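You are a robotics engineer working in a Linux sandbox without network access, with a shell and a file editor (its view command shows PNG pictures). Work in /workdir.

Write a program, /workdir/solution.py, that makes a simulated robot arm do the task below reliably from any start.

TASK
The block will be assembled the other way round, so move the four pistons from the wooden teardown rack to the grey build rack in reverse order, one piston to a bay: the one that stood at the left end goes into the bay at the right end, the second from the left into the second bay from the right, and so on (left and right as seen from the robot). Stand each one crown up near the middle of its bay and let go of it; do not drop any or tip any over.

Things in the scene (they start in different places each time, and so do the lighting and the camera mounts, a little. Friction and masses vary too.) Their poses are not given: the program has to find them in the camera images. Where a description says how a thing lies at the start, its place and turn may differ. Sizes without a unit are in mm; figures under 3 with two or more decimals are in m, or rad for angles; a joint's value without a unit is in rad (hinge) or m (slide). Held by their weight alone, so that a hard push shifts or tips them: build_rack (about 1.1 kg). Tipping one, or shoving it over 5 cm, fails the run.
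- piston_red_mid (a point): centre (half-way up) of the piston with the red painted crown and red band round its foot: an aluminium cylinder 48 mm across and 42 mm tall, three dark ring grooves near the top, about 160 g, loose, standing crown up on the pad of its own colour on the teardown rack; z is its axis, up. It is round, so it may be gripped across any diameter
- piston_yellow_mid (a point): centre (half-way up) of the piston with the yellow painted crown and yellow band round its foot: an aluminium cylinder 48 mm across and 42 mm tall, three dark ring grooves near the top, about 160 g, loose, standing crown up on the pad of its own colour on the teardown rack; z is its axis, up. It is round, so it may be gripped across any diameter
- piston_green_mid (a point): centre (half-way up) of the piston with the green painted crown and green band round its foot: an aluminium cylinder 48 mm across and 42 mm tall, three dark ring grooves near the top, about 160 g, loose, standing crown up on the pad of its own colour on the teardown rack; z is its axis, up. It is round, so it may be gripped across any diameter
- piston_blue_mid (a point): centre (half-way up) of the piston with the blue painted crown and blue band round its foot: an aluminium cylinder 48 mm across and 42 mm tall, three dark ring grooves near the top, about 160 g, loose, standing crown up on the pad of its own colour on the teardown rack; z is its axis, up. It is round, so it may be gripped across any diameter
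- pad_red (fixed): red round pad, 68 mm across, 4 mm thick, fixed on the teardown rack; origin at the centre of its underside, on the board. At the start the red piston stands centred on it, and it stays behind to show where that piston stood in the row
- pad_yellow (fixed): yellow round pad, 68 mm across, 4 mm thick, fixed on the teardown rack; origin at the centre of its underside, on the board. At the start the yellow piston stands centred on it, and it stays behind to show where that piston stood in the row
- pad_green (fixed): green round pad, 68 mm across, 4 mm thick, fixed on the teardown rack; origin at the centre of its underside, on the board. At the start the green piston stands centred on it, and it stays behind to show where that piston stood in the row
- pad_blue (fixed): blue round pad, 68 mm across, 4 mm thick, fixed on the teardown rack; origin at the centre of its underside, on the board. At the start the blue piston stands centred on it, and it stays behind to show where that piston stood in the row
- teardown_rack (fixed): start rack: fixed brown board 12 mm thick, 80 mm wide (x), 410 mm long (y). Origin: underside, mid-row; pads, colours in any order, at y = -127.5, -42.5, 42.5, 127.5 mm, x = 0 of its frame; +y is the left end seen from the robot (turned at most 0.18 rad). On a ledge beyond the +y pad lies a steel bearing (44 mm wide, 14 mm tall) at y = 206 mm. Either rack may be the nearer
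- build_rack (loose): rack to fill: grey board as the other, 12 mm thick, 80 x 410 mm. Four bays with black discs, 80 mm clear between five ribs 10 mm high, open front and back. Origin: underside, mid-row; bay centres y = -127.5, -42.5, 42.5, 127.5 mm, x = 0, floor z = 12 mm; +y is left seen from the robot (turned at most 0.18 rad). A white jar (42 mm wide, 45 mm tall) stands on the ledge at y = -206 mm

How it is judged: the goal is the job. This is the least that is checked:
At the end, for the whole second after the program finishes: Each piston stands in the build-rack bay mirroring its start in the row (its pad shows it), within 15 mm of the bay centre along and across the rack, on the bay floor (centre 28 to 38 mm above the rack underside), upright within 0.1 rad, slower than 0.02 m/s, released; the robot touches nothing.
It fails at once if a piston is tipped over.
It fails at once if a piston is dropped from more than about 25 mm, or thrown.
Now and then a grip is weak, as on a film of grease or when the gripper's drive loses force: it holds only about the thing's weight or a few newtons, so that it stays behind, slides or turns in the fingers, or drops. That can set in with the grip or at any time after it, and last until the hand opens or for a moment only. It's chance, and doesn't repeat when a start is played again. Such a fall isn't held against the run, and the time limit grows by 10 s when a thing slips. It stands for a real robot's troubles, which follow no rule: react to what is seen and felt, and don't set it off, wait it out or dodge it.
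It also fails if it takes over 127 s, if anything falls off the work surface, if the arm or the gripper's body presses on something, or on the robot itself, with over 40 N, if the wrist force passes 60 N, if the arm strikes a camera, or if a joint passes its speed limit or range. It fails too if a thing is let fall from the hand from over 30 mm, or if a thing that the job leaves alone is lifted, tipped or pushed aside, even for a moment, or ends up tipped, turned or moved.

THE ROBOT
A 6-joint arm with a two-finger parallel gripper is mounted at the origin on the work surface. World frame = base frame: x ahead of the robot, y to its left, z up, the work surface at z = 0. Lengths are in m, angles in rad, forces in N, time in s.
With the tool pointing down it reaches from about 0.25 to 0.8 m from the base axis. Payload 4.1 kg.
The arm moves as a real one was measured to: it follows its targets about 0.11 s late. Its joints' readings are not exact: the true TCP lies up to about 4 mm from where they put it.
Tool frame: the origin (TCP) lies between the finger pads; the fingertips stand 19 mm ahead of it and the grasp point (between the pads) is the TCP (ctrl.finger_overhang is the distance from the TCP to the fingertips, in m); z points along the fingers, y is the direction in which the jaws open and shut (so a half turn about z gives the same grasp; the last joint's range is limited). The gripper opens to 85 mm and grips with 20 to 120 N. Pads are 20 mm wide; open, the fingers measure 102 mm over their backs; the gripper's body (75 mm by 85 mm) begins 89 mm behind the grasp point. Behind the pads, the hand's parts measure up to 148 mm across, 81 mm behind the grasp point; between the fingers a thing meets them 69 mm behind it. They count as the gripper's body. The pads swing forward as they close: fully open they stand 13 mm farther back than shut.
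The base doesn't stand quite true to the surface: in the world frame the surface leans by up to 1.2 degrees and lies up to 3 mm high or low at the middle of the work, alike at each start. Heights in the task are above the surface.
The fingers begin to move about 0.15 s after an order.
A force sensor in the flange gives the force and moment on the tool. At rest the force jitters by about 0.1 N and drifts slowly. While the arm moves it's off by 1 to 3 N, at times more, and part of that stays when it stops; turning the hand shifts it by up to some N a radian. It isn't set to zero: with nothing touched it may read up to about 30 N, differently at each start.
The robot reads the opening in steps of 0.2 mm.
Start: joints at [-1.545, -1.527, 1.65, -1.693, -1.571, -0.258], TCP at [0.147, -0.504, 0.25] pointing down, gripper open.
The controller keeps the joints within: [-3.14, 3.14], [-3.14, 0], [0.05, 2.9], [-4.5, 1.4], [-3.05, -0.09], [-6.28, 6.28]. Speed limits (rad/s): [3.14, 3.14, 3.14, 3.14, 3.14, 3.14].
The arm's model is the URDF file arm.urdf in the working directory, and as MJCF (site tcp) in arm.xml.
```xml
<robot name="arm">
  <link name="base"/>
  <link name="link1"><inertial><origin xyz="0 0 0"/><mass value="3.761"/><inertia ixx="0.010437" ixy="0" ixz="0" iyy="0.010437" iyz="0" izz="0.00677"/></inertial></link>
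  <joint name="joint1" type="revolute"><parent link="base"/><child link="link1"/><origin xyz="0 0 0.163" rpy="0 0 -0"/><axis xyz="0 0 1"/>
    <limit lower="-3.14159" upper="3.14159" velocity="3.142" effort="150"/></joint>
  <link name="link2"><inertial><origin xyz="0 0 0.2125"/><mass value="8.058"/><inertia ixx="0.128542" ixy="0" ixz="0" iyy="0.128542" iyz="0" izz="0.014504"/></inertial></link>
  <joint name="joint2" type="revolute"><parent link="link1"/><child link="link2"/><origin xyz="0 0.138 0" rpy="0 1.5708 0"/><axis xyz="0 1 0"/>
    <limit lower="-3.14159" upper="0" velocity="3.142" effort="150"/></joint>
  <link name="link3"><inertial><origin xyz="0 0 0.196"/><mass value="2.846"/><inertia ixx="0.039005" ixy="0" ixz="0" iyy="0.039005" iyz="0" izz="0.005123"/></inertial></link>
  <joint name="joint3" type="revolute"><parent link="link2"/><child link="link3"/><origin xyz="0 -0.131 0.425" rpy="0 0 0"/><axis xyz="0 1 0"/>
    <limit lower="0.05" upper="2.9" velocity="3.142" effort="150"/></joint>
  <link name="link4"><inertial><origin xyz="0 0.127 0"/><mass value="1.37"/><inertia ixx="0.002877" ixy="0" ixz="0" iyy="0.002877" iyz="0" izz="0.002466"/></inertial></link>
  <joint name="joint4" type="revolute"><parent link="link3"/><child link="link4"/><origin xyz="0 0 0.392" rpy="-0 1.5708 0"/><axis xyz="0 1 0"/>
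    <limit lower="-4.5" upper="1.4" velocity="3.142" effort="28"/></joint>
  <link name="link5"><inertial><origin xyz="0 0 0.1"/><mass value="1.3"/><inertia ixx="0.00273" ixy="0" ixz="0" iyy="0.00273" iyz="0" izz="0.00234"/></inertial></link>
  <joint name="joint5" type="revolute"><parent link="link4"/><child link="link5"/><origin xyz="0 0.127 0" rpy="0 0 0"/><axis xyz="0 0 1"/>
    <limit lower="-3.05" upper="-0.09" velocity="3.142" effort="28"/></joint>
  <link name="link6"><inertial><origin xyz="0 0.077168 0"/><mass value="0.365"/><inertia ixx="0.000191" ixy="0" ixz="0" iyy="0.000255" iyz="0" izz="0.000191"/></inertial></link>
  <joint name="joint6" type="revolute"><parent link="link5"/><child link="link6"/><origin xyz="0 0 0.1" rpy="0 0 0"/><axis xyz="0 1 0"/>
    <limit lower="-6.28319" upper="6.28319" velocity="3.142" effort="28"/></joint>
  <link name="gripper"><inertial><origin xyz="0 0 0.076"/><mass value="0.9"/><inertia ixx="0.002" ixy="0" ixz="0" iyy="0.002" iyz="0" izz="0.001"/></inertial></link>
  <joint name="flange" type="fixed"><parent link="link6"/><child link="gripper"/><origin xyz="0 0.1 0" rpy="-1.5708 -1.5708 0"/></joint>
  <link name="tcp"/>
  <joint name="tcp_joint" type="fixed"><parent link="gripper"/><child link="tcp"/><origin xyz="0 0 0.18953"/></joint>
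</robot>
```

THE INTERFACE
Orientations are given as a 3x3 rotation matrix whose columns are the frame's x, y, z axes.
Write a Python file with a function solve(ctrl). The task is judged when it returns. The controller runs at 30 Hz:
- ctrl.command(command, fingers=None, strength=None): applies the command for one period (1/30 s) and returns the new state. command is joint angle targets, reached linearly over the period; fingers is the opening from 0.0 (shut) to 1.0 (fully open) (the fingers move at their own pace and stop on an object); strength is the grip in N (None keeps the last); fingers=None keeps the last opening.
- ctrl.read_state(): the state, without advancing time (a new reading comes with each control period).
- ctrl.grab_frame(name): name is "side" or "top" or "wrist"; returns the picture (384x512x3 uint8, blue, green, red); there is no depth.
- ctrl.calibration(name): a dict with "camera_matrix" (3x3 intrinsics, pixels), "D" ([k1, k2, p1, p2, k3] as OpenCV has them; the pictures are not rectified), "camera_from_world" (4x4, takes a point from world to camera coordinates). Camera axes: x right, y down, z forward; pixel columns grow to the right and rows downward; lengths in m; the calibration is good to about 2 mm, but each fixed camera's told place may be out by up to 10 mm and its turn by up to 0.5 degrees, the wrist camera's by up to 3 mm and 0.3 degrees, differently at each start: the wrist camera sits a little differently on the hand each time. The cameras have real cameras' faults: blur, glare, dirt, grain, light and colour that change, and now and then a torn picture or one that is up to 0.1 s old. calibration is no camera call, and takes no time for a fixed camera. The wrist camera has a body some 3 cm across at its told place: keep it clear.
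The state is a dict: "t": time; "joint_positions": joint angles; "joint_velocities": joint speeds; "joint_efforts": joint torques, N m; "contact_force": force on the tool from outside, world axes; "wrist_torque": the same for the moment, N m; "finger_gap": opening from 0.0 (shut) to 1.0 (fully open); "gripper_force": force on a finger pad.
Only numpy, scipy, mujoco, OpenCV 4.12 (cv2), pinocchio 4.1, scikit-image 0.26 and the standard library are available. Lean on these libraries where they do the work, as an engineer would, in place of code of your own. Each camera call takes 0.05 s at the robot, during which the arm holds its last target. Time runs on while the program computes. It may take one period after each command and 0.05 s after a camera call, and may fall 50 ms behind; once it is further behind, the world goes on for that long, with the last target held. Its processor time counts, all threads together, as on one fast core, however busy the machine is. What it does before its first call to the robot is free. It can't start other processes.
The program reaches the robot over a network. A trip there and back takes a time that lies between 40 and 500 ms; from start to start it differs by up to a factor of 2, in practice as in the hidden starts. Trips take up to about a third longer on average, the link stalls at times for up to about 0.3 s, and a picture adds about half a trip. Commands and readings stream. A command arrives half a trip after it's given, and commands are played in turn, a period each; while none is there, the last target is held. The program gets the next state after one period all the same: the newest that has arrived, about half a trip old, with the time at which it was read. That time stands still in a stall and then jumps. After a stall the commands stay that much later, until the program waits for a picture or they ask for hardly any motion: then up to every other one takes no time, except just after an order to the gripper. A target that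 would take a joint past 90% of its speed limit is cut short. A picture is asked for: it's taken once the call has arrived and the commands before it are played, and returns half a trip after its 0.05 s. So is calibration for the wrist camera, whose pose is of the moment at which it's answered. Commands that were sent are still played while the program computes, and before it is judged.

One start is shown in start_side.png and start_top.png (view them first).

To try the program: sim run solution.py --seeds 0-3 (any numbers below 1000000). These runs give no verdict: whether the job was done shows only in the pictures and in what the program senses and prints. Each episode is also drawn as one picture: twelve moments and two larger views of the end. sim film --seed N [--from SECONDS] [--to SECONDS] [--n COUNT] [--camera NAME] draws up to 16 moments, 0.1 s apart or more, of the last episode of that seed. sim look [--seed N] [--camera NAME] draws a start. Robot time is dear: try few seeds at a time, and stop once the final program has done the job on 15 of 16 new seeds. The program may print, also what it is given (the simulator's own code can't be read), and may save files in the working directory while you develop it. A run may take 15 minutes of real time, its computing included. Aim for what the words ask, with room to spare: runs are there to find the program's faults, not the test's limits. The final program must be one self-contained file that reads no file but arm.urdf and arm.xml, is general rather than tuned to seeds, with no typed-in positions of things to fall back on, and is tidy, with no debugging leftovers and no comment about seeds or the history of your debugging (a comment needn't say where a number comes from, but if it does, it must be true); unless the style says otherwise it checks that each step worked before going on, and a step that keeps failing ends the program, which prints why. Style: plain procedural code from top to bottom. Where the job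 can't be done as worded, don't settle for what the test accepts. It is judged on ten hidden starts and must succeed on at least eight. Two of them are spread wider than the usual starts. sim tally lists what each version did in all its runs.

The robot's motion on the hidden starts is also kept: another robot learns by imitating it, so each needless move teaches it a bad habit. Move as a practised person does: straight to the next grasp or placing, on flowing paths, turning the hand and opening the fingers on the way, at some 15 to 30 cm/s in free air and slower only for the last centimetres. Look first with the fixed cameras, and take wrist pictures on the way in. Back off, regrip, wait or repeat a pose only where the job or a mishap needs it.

View /workdir/start_side.png

View /workdir/start_top.png

```bash
cd /workdir; ls -la; cat arm.xml; sim --help; sim run --help; sim look --help; sim film --help; nproc
```

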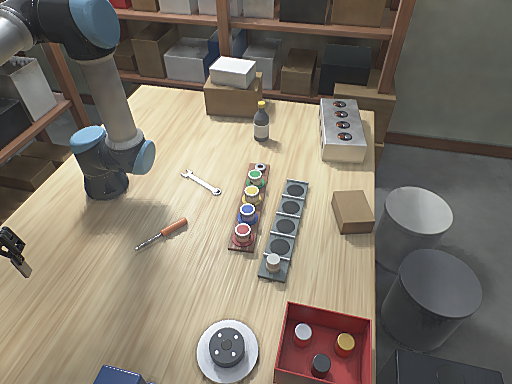

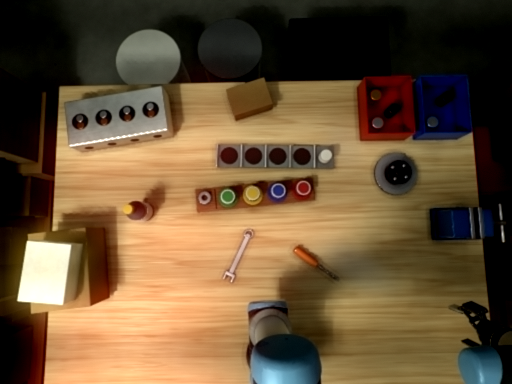

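```text
total 496
drwxr-xr-x  3 agent agent   4096 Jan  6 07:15 .
drwxr-xr-x 23 root  root    4096 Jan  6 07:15 ..
-rw-r--r--  1 agent agent   2854 Jan  1  1970 arm.urdf
-rw-r--r--  1 agent agent   1909 Jan  1  1970 arm.xml
drwxr-xr-x  2 agent agent   4096 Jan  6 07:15 pics
-rw-r--r--  1 agent agent 279409 Jan  1  1970 start_side.png
-rw-r--r--  1 agent agent 203621 Jan  1  1970 start_top.png
<mujoco model="arm">
  <compiler angle="radian" eulerseq="XYZ"/>
  <worldbody>
    <body name="link1" pos="0 0 0.163" euler="0 0 -0">
      <joint name="joint1" axis="0 0 1" range="-3.14159 3.14159" armature="2.92"/>
      <inertial pos="0 0 0" mass="3.761" fullinertia="0.010437 0.010437 0.00677 0 0 0"/>
      <body name="link2" pos="0 0.138 0" euler="0 1.5708 0">
        <joint name="joint2" axis="0 1 0" range="-3.14159 0" armature="2.92"/>
        <inertial pos="0 0 0.2125" mass="8.058" fullinertia="0.128542 0.128542 0.014504 0 0 0"/>
        <body name="link3" pos="0 -0.131 0.425" euler="0 0 0">
          <joint name="joint3" axis="0 1 0" range="0.05 2.9" armature="2.59"/>
          <inertial pos="0 0 0.196" mass="2.846" fullinertia="0.039005 0.039005 0.005123 0 0 0"/>
          <body name="link4" pos="0 0 0.392" euler="-0 1.5708 0">
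            <joint name="joint4" axis="0 1 0" range="-4.5 1.4" armature="0.303"/>
            <inertial pos="0 0.127 0" mass="1.37" fullinertia="0.002877 0.002877 0.002466 0 0 0"/>
            <body name="link5" pos="0 0.127 0" euler="0 0 0">
              <joint name="joint5" axis="0 0 1" range="-3.05 -0.09" armature="0.298"/>
              <inertial pos="0 0 0.1" mass="1.3" fullinertia="0.00273 0.00273 0.00234 0 0 0"/>
              <body name="link6" pos="0 0 0.1" euler="0 0 0">
                <joint name="joint6" axis="0 1 0" range="-6.28319 6.28319" armature="0.292"/>
                <inertial pos="0 0.077168 0" mass="0.365" fullinertia="0.000191 0.000255 0.000191 0 0 0"/>
                <body name="gripper" pos="0 0.1 0" euler="-1.5708 -1.5708 0">
                  <inertial pos="0 0 0.076" mass="0.9" diaginertia="0.002 0.002 0.001"/>
                  <site name="tcp" pos="0 0 0.18953"/>
                </body>
              </body>
            </body>
          </body>
        </body>
      </body>
    </body>
  </worldbody>
</mujoco>usage: sim [-h] {run,look,film,tally} ...

positional arguments:
  {run,look,film,tally}

options:
  -h, --help            show this help message and exit
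usage: sim run [-h] [--seeds SEEDS] [--film] program

positional arguments:
  program

options:
  -h, --help     show this help message and exit
  --seeds SEEDS
  --film
usage: sim look [-h] [--seed SEED] [--camera CAMERA]

options:
  -h, --help       show this help message and exit
  --seed SEED
  --camera CAMERA
usage: sim film [-h] [--seed SEED] [--from START] [--to STOP] [--n N]
                [--camera CAMERA]

options:
  -h, --help       show this help message and exit
  --seed SEED
  --from START
  --to STOP
  --n N
  --camera CAMERA
4
```

```bash
cd /workdir; mkdir -p dev; cat > dev/probe.py <<'E'
import numpy as np, cv2, pickle, time, os
def solve(ctrl):
    d={}
    s=ctrl.read_state(); print(s); print([a for a in dir(ctrl) if not a.startswith('_')], ctrl.finger_overhang)
    for n in ['top','side','wrist']:
        d[n]=[ctrl.grab_frame(n) for i in range(2)]; d[n+'_cal']=ctrl.calibration(n); print(n,d[n+'_cal'], ctrl.read_state()['t'])
    d['s']=ctrl.read_state()
    k=len([f for f in os.listdir('dev') if f.startswith('probe_')])
    pickle.dump(d,open('dev/probe_%d_%d.pkl'%(k,int(abs(d['top_cal']['camera_from_world'][0][3])*1e6)),'wb'))
E
sim run dev/probe.py --seeds 0-1; for s in 1 2 3; do sim look --seed $s; done; ls pics dev
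```

```text
seed 0: ran (2.06 s)
  peaks (forces smoothed over 0.04 s; joint_speed as a share of its limit): {'wrist_N': 0.02, 'joint_speed': 0.0}
  printed:
    {'t': 0.0, 'joint_positions': array([-1.545108, -1.527096,  1.649604, -1.6932  , -1.5708  , -0.258108]), 'joint_velocities': array([ 5.57993977e-04, -1.57555722e-04, -1.13571086e-03,  2.22792239e-05,
           -1.07509127e-03, -2.08940247e-04]), 'joint_efforts': array([-9.90420822e-03, -2.51317369e+01, -2.29353484e+01, -2.50640739e+00,
           -1.24282474e-02,  2.59318354e-03]), 'contact_force': array([  4.37144084,   7.84619998, -13.10693541]), 'wrist_torque': array([ 0.26524085, -0.02359942,  0.07489027]), 'gripper_force': 0.0, 'finger_gap': 1.0007142857142857}
    ['IKError', 'calibration', 'command', 'finger_overhang', 'grab_frame', 'read_state'] 0.019
    top {'camera_matrix': array([[348.82133333,   0.        , 255.5       ],
           [  0.        , 348.82133333, 191.5       ],
           [  0.        ,   0.        ,   1.        ]]), 'D': array([-0.05,  0.06,  0.  ,  0.  ,  0.  ]), 'camera_from_world': array([[-0.01020238, -0.99990775,  0.00896712,  0.03547147],
           [-0.99055757,  0.00888007, -0.13680951,  0.55984345],
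           [ 0.13671726, -0.01027824, -0.99055679,  1.1178887 ],
           [ 0.        ,  0.        ,  0.        ,  1.        ]])} 0.2167
    side {'camera_matrix': array([[340.856,   0.   , 255.568],
           [  0.   , 340.856, 191.656],
           [  0.   ,   0.   ,   1.   ]]), 'D': array([0., 0., 0., 0., 0.]), 'camera_from_world': array([[ 0.96506903,  0.26186009,  0.00843019, -0.54453749],
           [ 0.18742368, -0.66753969, -0.72059914, -0.04499265],
           [-0.18306867,  0.69700793, -0.69330066,  1.24981613],
           [ 0.        ,  0.        ,  0.        ,  1.        ]])} 0.475
    wrist {'camera_matrix': array([[346.28266667,   0.        , 255.5       ],
           [  0.        , 347.2       , 191.5       ],
           [  0.        ,   0.        ,   1.        ]]), 'D': array([-0.06652,  0.06   ,  0.     ,  0.     ,  0.     ]), 'camera_from_world': array([[-9.59872544e-01, -2.80436202e-01, -4.86195366e-04,
            -5.10949441e-03],
           [-2.72048355e-01,  9.30739098e-01,  2.44365350e-01,
             4.76662448e-01],
           [-6.80763696e-02,  2.34691859e-01, -9.69683113e-01,
             5.53059508e-01],
           [ 0.00000000e+00,  0.00000000e+00,  0.00000000e+00,
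             1.00000000e+00]])} 0.7417
seed 1: ran (2.05 s)
  peaks (forces smoothed over 0.04 s; joint_speed as a share of its limit): {'wrist_N': 0.02, 'joint_speed': 0.0}
  printed:
    {'t': 0.0, 'joint_positions': array([-1.545096, -1.527096,  1.649604, -1.6932  , -1.5708  , -0.258096]), 'joint_velocities': array([ 3.52351951e-05,  2.10952761e-04, -1.02421543e-03,  3.05437711e-04,
            3.79583245e-04,  4.50661286e-04]), 'joint_efforts': array([-8.48465678e-03, -2.51403210e+01, -2.29321084e+01, -2.50543524e+00,
           -5.19452918e-03,  6.07069634e-03]), 'contact_force': array([ 1.01490052, -7.87622455, -3.39049077]), 'wrist_torque': array([ 0.02115203, -0.00165521,  0.01868672]), 'gripper_force': 0.0, 'finger_gap': 1.0007142857142857}
    ['IKError', 'calibration', 'command', 'finger_overhang', 'grab_frame', 'read_state'] 0.019
    top {'camera_matrix': array([[348.82133333,   0.        , 255.5       ],
           [  0.        , 348.82133333, 191.5       ],
           [  0.        ,   0.        ,   1.        ]]), 'D': array([-0.05,  0.06,  0.  ,  0.  ,  0.  ]), 'camera_from_world': array([[-1.98458279e-02, -9.99802431e-01,  1.11463023e-03,
             6.03838242e-02],
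           [-9.89078284e-01,  1.94700771e-02, -1.46099502e-01,
             5.49831976e-01],
           [ 1.46048935e-01, -4.00192213e-03, -9.89269272e-01,
             1.13316476e+00],
           [ 0.00000000e+00,  0.00000000e+00,  0.00000000e+00,
             1.00000000e+00]])} 0.2167
    side {'camera_matrix': array([[340.856,   0.   , 255.568],
           [  0.   , 340.856, 191.656],
           [  0.   ,   0.   ,   1.   ]]), 'D': array([0., 0., 0., 0., 0.]), 'camera_from_world': array([[ 0.97161032,  0.23587838, -0.01829693, -0.54946135],
           [ 0.15335293, -0.68679096, -0.71049353, -0.02187971],
           [-0.18015623,  0.68751696, -0.70346582,  1.24961156],
           [ 0.        ,  0.        ,  0.        ,  1.        ]])} 0.45
    wrist {'camera_matrix': array([[346.28266667,   0.        , 255.5       ],
           [  0.        , 347.2       , 191.5       ],
           [  0.        ,   0.        ,   1.        ]]), 'D': array([-0.06652,  0.06   ,  0.     ,  0.     ,  0.     ]), 'camera_from_world': array([[-9.59872626e-01, -2.80435920e-01, -4.86034432e-04,
            -5.10983250e-03],
           [-2.72048044e-01,  9.30739185e-01,  2.44365363e-01,
             4.76662384e-01],
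           [-6.80764542e-02,  2.34691848e-01, -9.69683110e-01,
             5.53059472e-01],
           [ 0.00000000e+00,  0.00000000e+00,  0.00000000e+00,
             1.00000000e+00]])} 0.7333
2 run
picture: /workdir/pics/look_1.png
picture: /workdir/pics/look_2.png
picture: /workdir/pics/look_3.png
dev:
probe.py
probe_0_60383.pkl
probe_1_35471.pkl

pics:
look_1.png
look_2.png
look_3.png
```

View /workdir/pics/look_1.png

View /workdir/pics/look_2.png

View /workdir/pics/look_3.png

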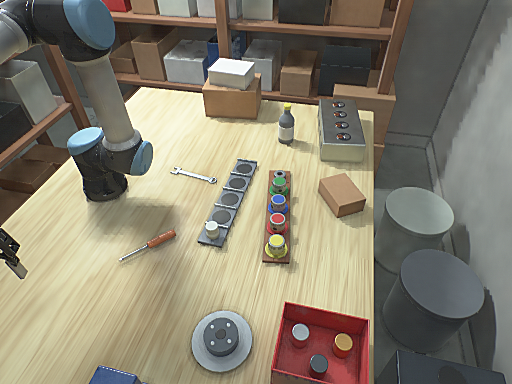

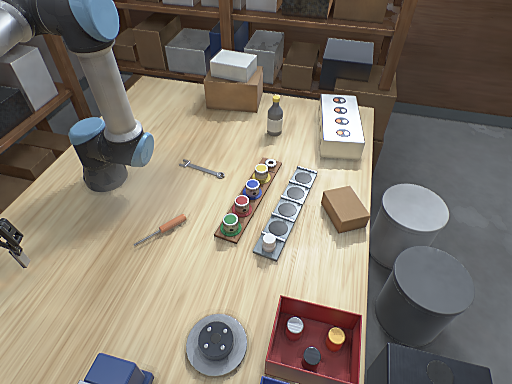

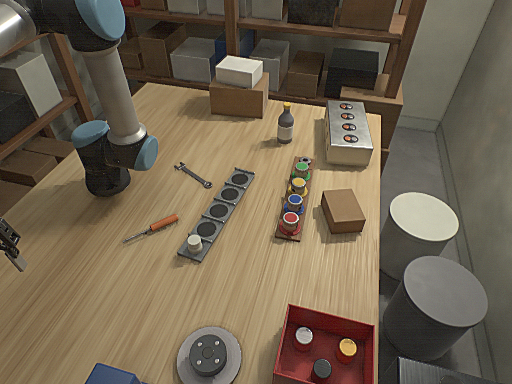

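```bash
cd /workdir; for s in 2 3 4 5 6 7 8 9; do sim look --seed $s --camera top; cp pics/look_$s*.png dev/ ; done; ls pics; cat > dev/v.py <<'E'
import pickle,glob,cv2,numpy as np,mujoco
rows=[]
m=mujoco.MjModel.from_xml_path('arm.xml');D=mujoco.MjData(m)
for f in sorted(glob.glob('dev/probe_*.pkl')):
    d=pickle.load(open(f,'rb'))
    a=cv2.resize(d['top'][0][120:250,170:370],(800,520),interpolation=cv2.INTER_CUBIC)
    b=cv2.resize(d['side'][0][150:290,180:330],(557,520),interpolation=cv2.INTER_CUBIC)
    c=cv2.resize(d['wrist'][0],(693,520))
    rows.append(np.hstack([a,b,c]))
    D.qpos[:]=d['s']['joint_positions'];mujoco.mj_kinematics(m,D)
    T=np.eye(4);T[:3,:3]=D.site_xmat[0].reshape(3,3);T[:3,3]=D.site_xpos[0]
    np.set_printoptions(precision=4,suppress=True)
    print(T);print(np.linalg.inv(T)@np.linalg.inv(d['wrist_cal']['camera_from_world']))
    for n in('top','side'):print(np.linalg.inv(d[n+'_cal']['camera_from_world'])[:3,3])
cv2.imwrite('dev/a.png',np.vstack(rows))
E
python3 dev/v.py
```

View /workdir/dev/a.png

```text
picture: /workdir/pics/look_4.png
picture: /workdir/pics/look_5.png
picture: /workdir/pics/look_6.png
picture: /workdir/pics/look_7.png
picture: /workdir/pics/look_8.png
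picture: /workdir/pics/look_9.png
picture: /workdir/pics/look_10.png
picture: /workdir/pics/look_11.png
look_1.png
look_10.png
look_11.png
look_2.png
look_3.png
look_4.png
look_5.png
look_6.png
look_7.png
look_8.png
look_9.png
[[ 0.28   -0.96   -0.      0.147 ]
 [-0.96   -0.28    0.0001 -0.504 ]
 [-0.0001 -0.     -1.      0.2502]
 [ 0.      0.      0.      1.    ]]
[[ 0.0004 -0.9697 -0.2443  0.0724]
 [ 1.      0.0005 -0.0003  0.005 ]
 [ 0.0005 -0.2443  0.9697 -0.1697]
 [ 0.      0.      0.      1.    ]]
[0.3795 0.0542 1.2013]
[ 0.7623 -0.7445  0.8535]
[[ 0.28   -0.96   -0.      0.147 ]
 [-0.96   -0.28    0.0001 -0.504 ]
 [-0.0001 -0.     -1.      0.2501]
 [ 0.      0.      0.      1.    ]]
[[ 0.0004 -0.9697 -0.2443  0.0724]
 [ 1.      0.0005 -0.0003  0.005 ]
 [ 0.0005 -0.2443  0.9697 -0.1697]
 [ 0.      0.      0.      1.    ]]
[0.4021 0.042  1.1836]
[ 0.7628 -0.7586  0.8387]
```

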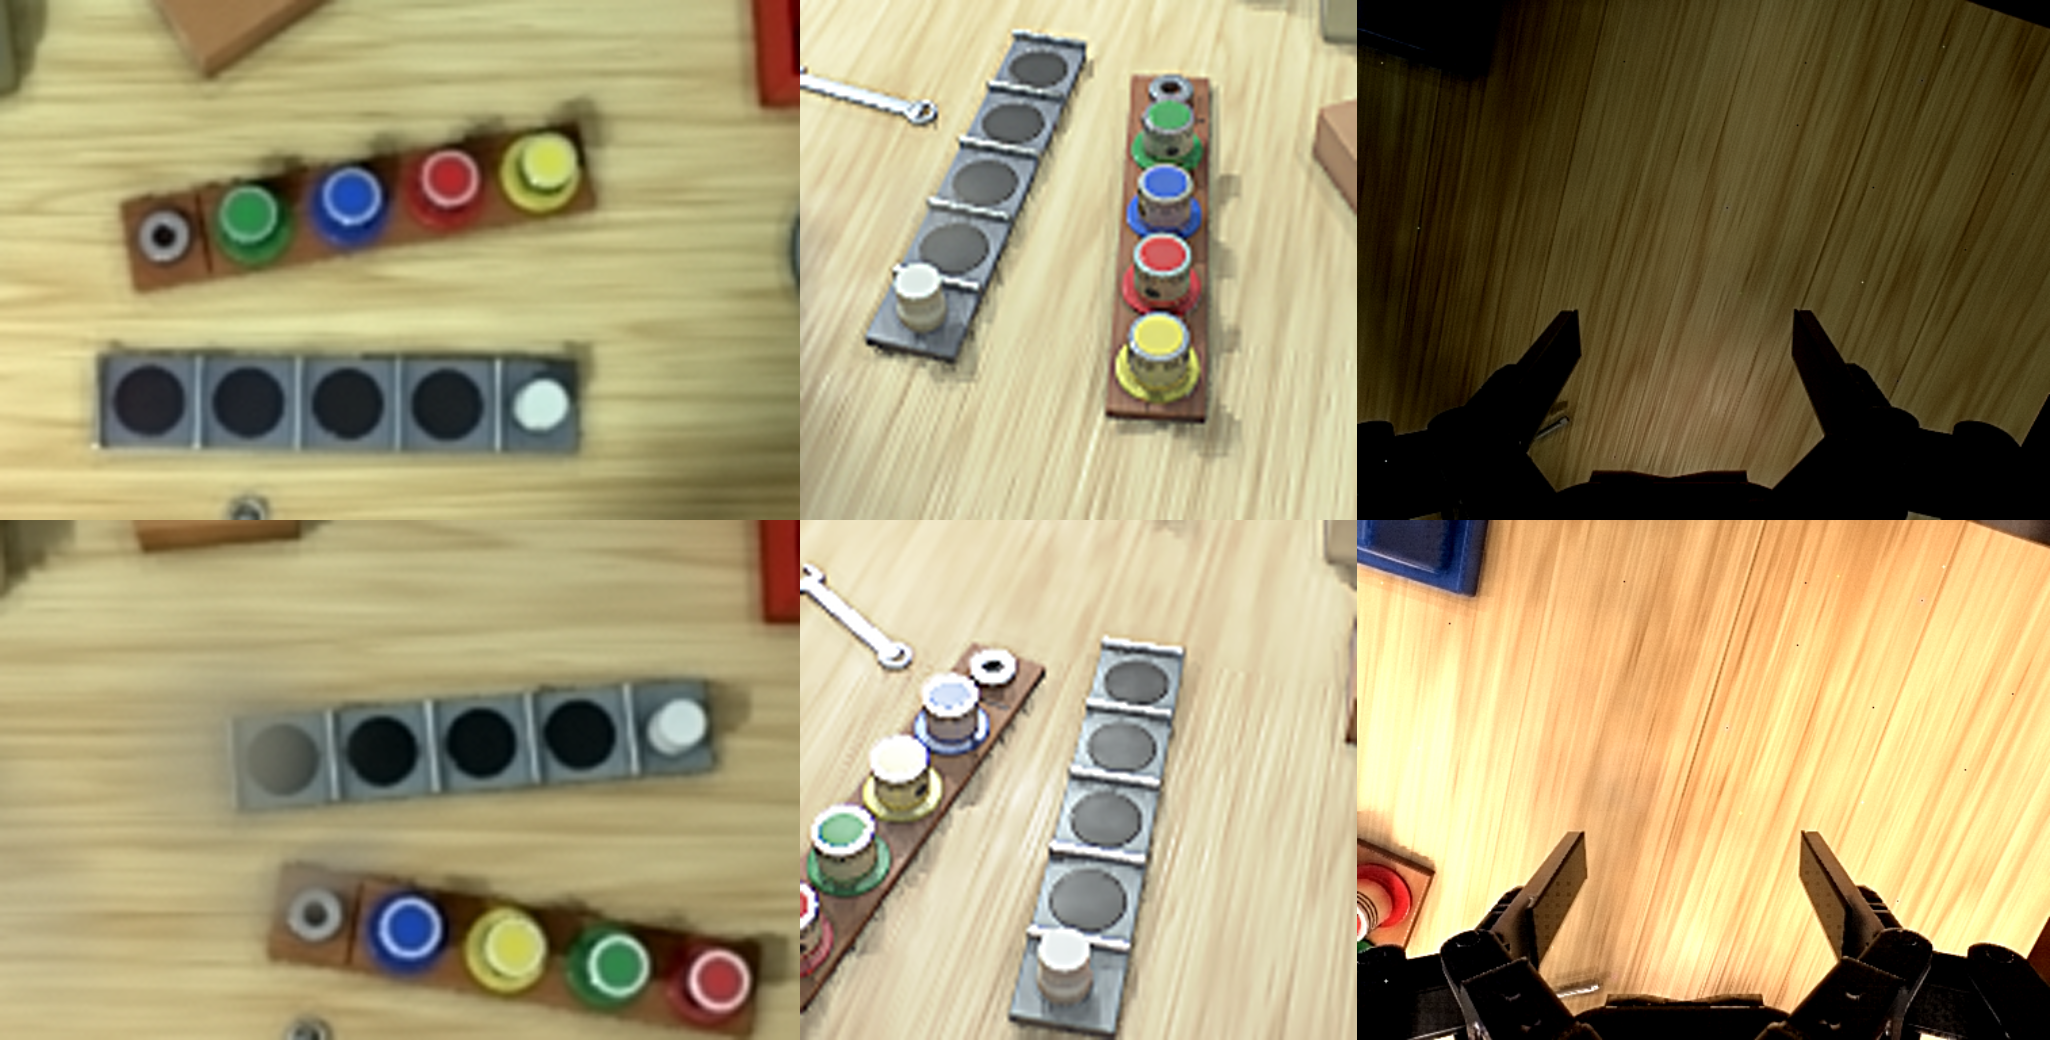

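```bash
cd /workdir; python3 -c "
import cv2,numpy as np
I=[cv2.imread('pics/look_%d.png'%i) for i in range(4,12)]
print(I[0].shape)
cv2.imwrite('dev/a.png',np.vstack([np.hstack(I[:4]),np.hstack(I[4:])]))"
```

View /workdir/dev/a.png

```text
(384, 512, 3)
```

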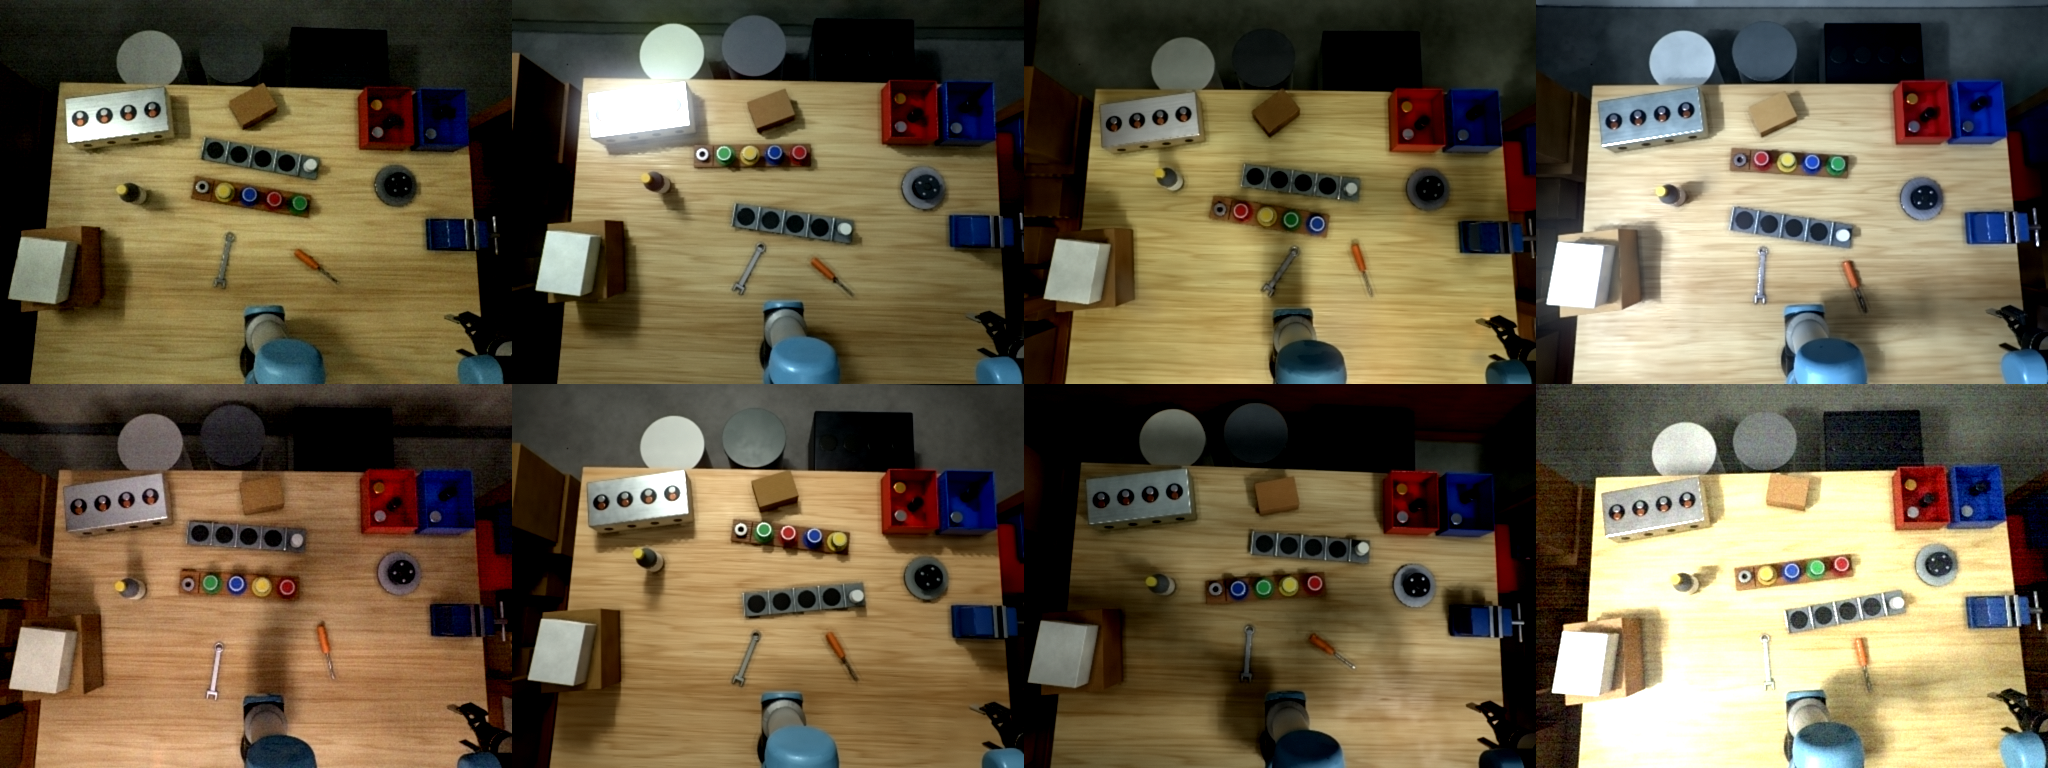

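```bash
cd /workdir; cat > dev/base.py <<'E'
import itertools
import cv2, mujoco, numpy as np
from scipy.spatial.transform import Rotation
cv2.setNumThreads(1)
ROW=np.array([-0.1275,-0.0425,0.0425,0.1275])
FLOOR_Z=0.012;PAD_Z=0.016;CROWN_Z=0.058
def project(view, points):
    T,K,D=view["camera_from_world"],view["camera_matrix"],view["D"]
    p=points@T[:3,:3].T+T[:3,3]
    xy=p[...,:2]/np.maximum(p[...,2:],1e-3)
    r2=(xy**2).sum(-1,keepdims=True)
    return (xy*(1+r2*(D[0]+r2*(D[1]+r2*D[4])))*[K[0,0],K[1,1]]+K[:2,2]).astype(np.float32)
CELL=0.004
GRID=np.stack(np.meshgrid(np.arange(0.15,0.9,CELL),np.arange(-0.56,0.56,CELL),indexing="ij"),-1)
def plan_view(view,z):
    px=project(view,np.dstack([GRID,np.full(GRID.shape[:2],z)]))
    return cv2.remap(cv2.GaussianBlur(view["image"],(0,0),0.7),px,None,cv2.INTER_LINEAR,borderMode=cv2.BORDER_REPLICATE).astype(np.float32)
def ring_mean(img,r0,r1):
    n=int(r1/CELL)+1
    r=np.hypot(*np.mgrid[-n:n+1,-n:n+1])*CELL
    k=((r>=r0)&(r<=r1)).astype(np.float32)
    return cv2.filter2D(img,-1,k/k.sum())
def paint_maps(plan):
    n=plan/np.median(plan[::4,::4].reshape(-1,3),axis=0)
    b,g,r=cv2.split(n/(n.sum(-1,keepdims=True)+0.15))
    return np.dstack([r-np.maximum(g,b),np.minimum(r,g)-b,g-np.maximum(r,b),b-np.maximum(r,g)]).clip(0)
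def evidence(view):
    paint=paint_maps(plan_view(view,CROWN_Z))
    crowns=np.sqrt((ring_mean(paint,0,0.018)-ring_mean(paint,0.044,0.056)).clip(0))
    grey=plan_view(view,FLOOR_Z).max(-1)
    disc,around=ring_mean(grey,0,0.027),ring_mean(grey,0.034,0.042)
    spread=np.sqrt((ring_mean(grey**2,0,0.027)-disc**2).clip(0))
    bays=np.sqrt(((around-disc-spread)/(around+disc+10)).clip(0))
    return crowns,bays
def shifted(m,d):
    return cv2.warpAffine(m,np.float32([[1,0,-d[1]/CELL],[0,1,-d[0]/CELL]]),m.shape[1::-1])
def best_row(m,allowed):
    best=(-1,)
    for yaw in np.arange(-0.32,0.33,0.04):
        s=[shifted(m,y*np.array([-np.sin(yaw),np.cos(yaw)])) for y in ROW]
        if m.ndim==3:
            score=(np.maximum.reduce(s).sum(-1)+sum(np.maximum.reduce(cv2.split(a)) for a in s))/8
        else: score=sum(s)/4
        score=score*allowed
        i=np.unravel_index(score.argmax(),score.shape)
        if score[i]>best[0]: best=(score[i],np.r_[GRID[i],yaw])
    return best
REACH=np.hypot(GRID[...,0],np.abs(GRID[...,1])+0.1275)<0.85
E
cat > dev/t1.py <<'E'
import sys;sys.path.insert(0,'dev')
from base import *
import pickle,glob,time
P=[pickle.load(open(f,'rb')) for f in sorted(glob.glob('dev/probe_*.pkl'))]
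V=[dict(d[n+'_cal'],image=d[n][0]) for d in P for n in('top','side')]
V+=[dict(P[0]['top_cal'],image=cv2.imread('pics/look_%d.png'%i)) for i in range(4,12)]
V+=[dict(P[0]['side_cal'],image=cv2.imread('pics/look_%d.png'%i)) for i in range(1,4)]+[dict(P[0]['top_cal'],image=cv2.imread('start_top.png'))]
O=[]
for v in V:
    t=time.time();c,b=evidence(v);a=best_row(c,REACH);bb=best_row(b,REACH);print(a,bb,time.time()-t)
    im=v['image'].copy()
    for (s,p),z in((a,CROWN_Z),(bb,FLOOR_Z)):
        for y in ROW:
            u=project(v,np.array([p[0]-y*np.sin(p[2]),p[1]+y*np.cos(p[2]),z]));cv2.circle(im,tuple(int(round(x)) for x in u),2,(255,0,255),-1)
    O.append(im[100:300,130:400])
cv2.imwrite('dev/a.png',cv2.resize(np.vstack([np.hstack(O[i:i+4]) for i in range(0,16,4)]),None,fx=1.5,fy=1.5))
E
python3 dev/t1.py
```

View /workdir/dev/a.png

```text
(np.float32(0.3858056), array([ 6.14000000e-01,  4.00000000e-03, -1.66533454e-16])) (np.float32(0.6338544), array([ 0.458,  0.092, -0.04 ])) 0.2835509777069092
(np.float32(0.32069433), array([ 0.642, -0.02 ,  0.16 ])) (np.float32(0.38741383), array([ 0.466,  0.068, -0.04 ])) 0.2531321048736572
(np.float32(0.33514023), array([ 0.446, -0.12 , -0.12 ])) (np.float32(0.6397493), array([ 0.614, -0.048,  0.08 ])) 0.2744460105895996
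(np.float32(0.23961595), array([ 0.45, -0.2 , -0.2 ])) (np.float32(0.3710158), array([ 0.606, -0.048,  0.08 ])) 0.27310824394226074
(np.float32(0.49467114), array([ 0.518,  0.032, -0.04 ])) (np.float32(0.8580283), array([ 0.682,  0.064, -0.2  ])) 0.2745954990386963
(np.float32(0.45246536), array([ 6.58000000e-01,  5.60000000e-02, -1.66533454e-16])) (np.float32(0.7958822), array([ 4.5000000e-01,  4.4408921e-16, -1.6000000e-01])) 0.27315855026245117
(np.float32(0.44905755), array([ 0.462,  0.056, -0.2  ])) (np.float32(0.8523588), array([ 0.59 ,  0.008, -0.16 ])) 0.27160000801086426
(np.float32(0.37251306), array([ 0.642,  0.024, -0.16 ])) (np.float32(0.5981255), array([ 0.438,  0.088, -0.16 ])) 0.27057886123657227
(np.float32(0.38847315), array([ 0.518,  0.072, -0.08 ])) (np.float32(0.8276592), array([ 0.698,  0.116, -0.08 ])) 0.26921653747558594
(np.float32(0.49038047), array([ 0.658, -0.064, -0.12 ])) (np.float32(0.8070226), array([ 0.47, -0.04,  0.08])) 0.27098560333251953
(np.float32(0.44946128), array([ 0.49 ,  0.068, -0.04 ])) (np.float32(0.8168521), array([ 0.658, -0.028, -0.08 ])) 0.2719101905822754
(np.float32(0.35998905), array([0.57 , 0.008, 0.12 ])) (np.float32(0.63525367), array([ 0.426, -0.096,  0.16 ])) 0.2755861282348633
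(np.float32(0.32096022), array([ 0.642, -0.02 ,  0.16 ])) (np.float32(0.3886972), array([ 0.466,  0.068, -0.04 ])) 0.27947425842285156
(np.float32(0.27122575), array([ 0.53 ,  0.028, -0.16 ])) (np.float32(0.34180164), array([ 0.674,  0.06 , -0.16 ])) 0.2766847610473633
(np.float32(0.31839603), array([ 6.90000000e-01,  7.20000000e-02, -1.66533454e-16])) (np.float32(0.50265974), array([ 0.454,  0.008, -0.16 ])) 0.2873220443725586
(np.float32(0.4228703), array([ 0.67 ,  0.016, -0.04 ])) (np.float32(0.62349504), array([ 0.682,  0.012, -0.04 ])) 0.2900412082672119
```

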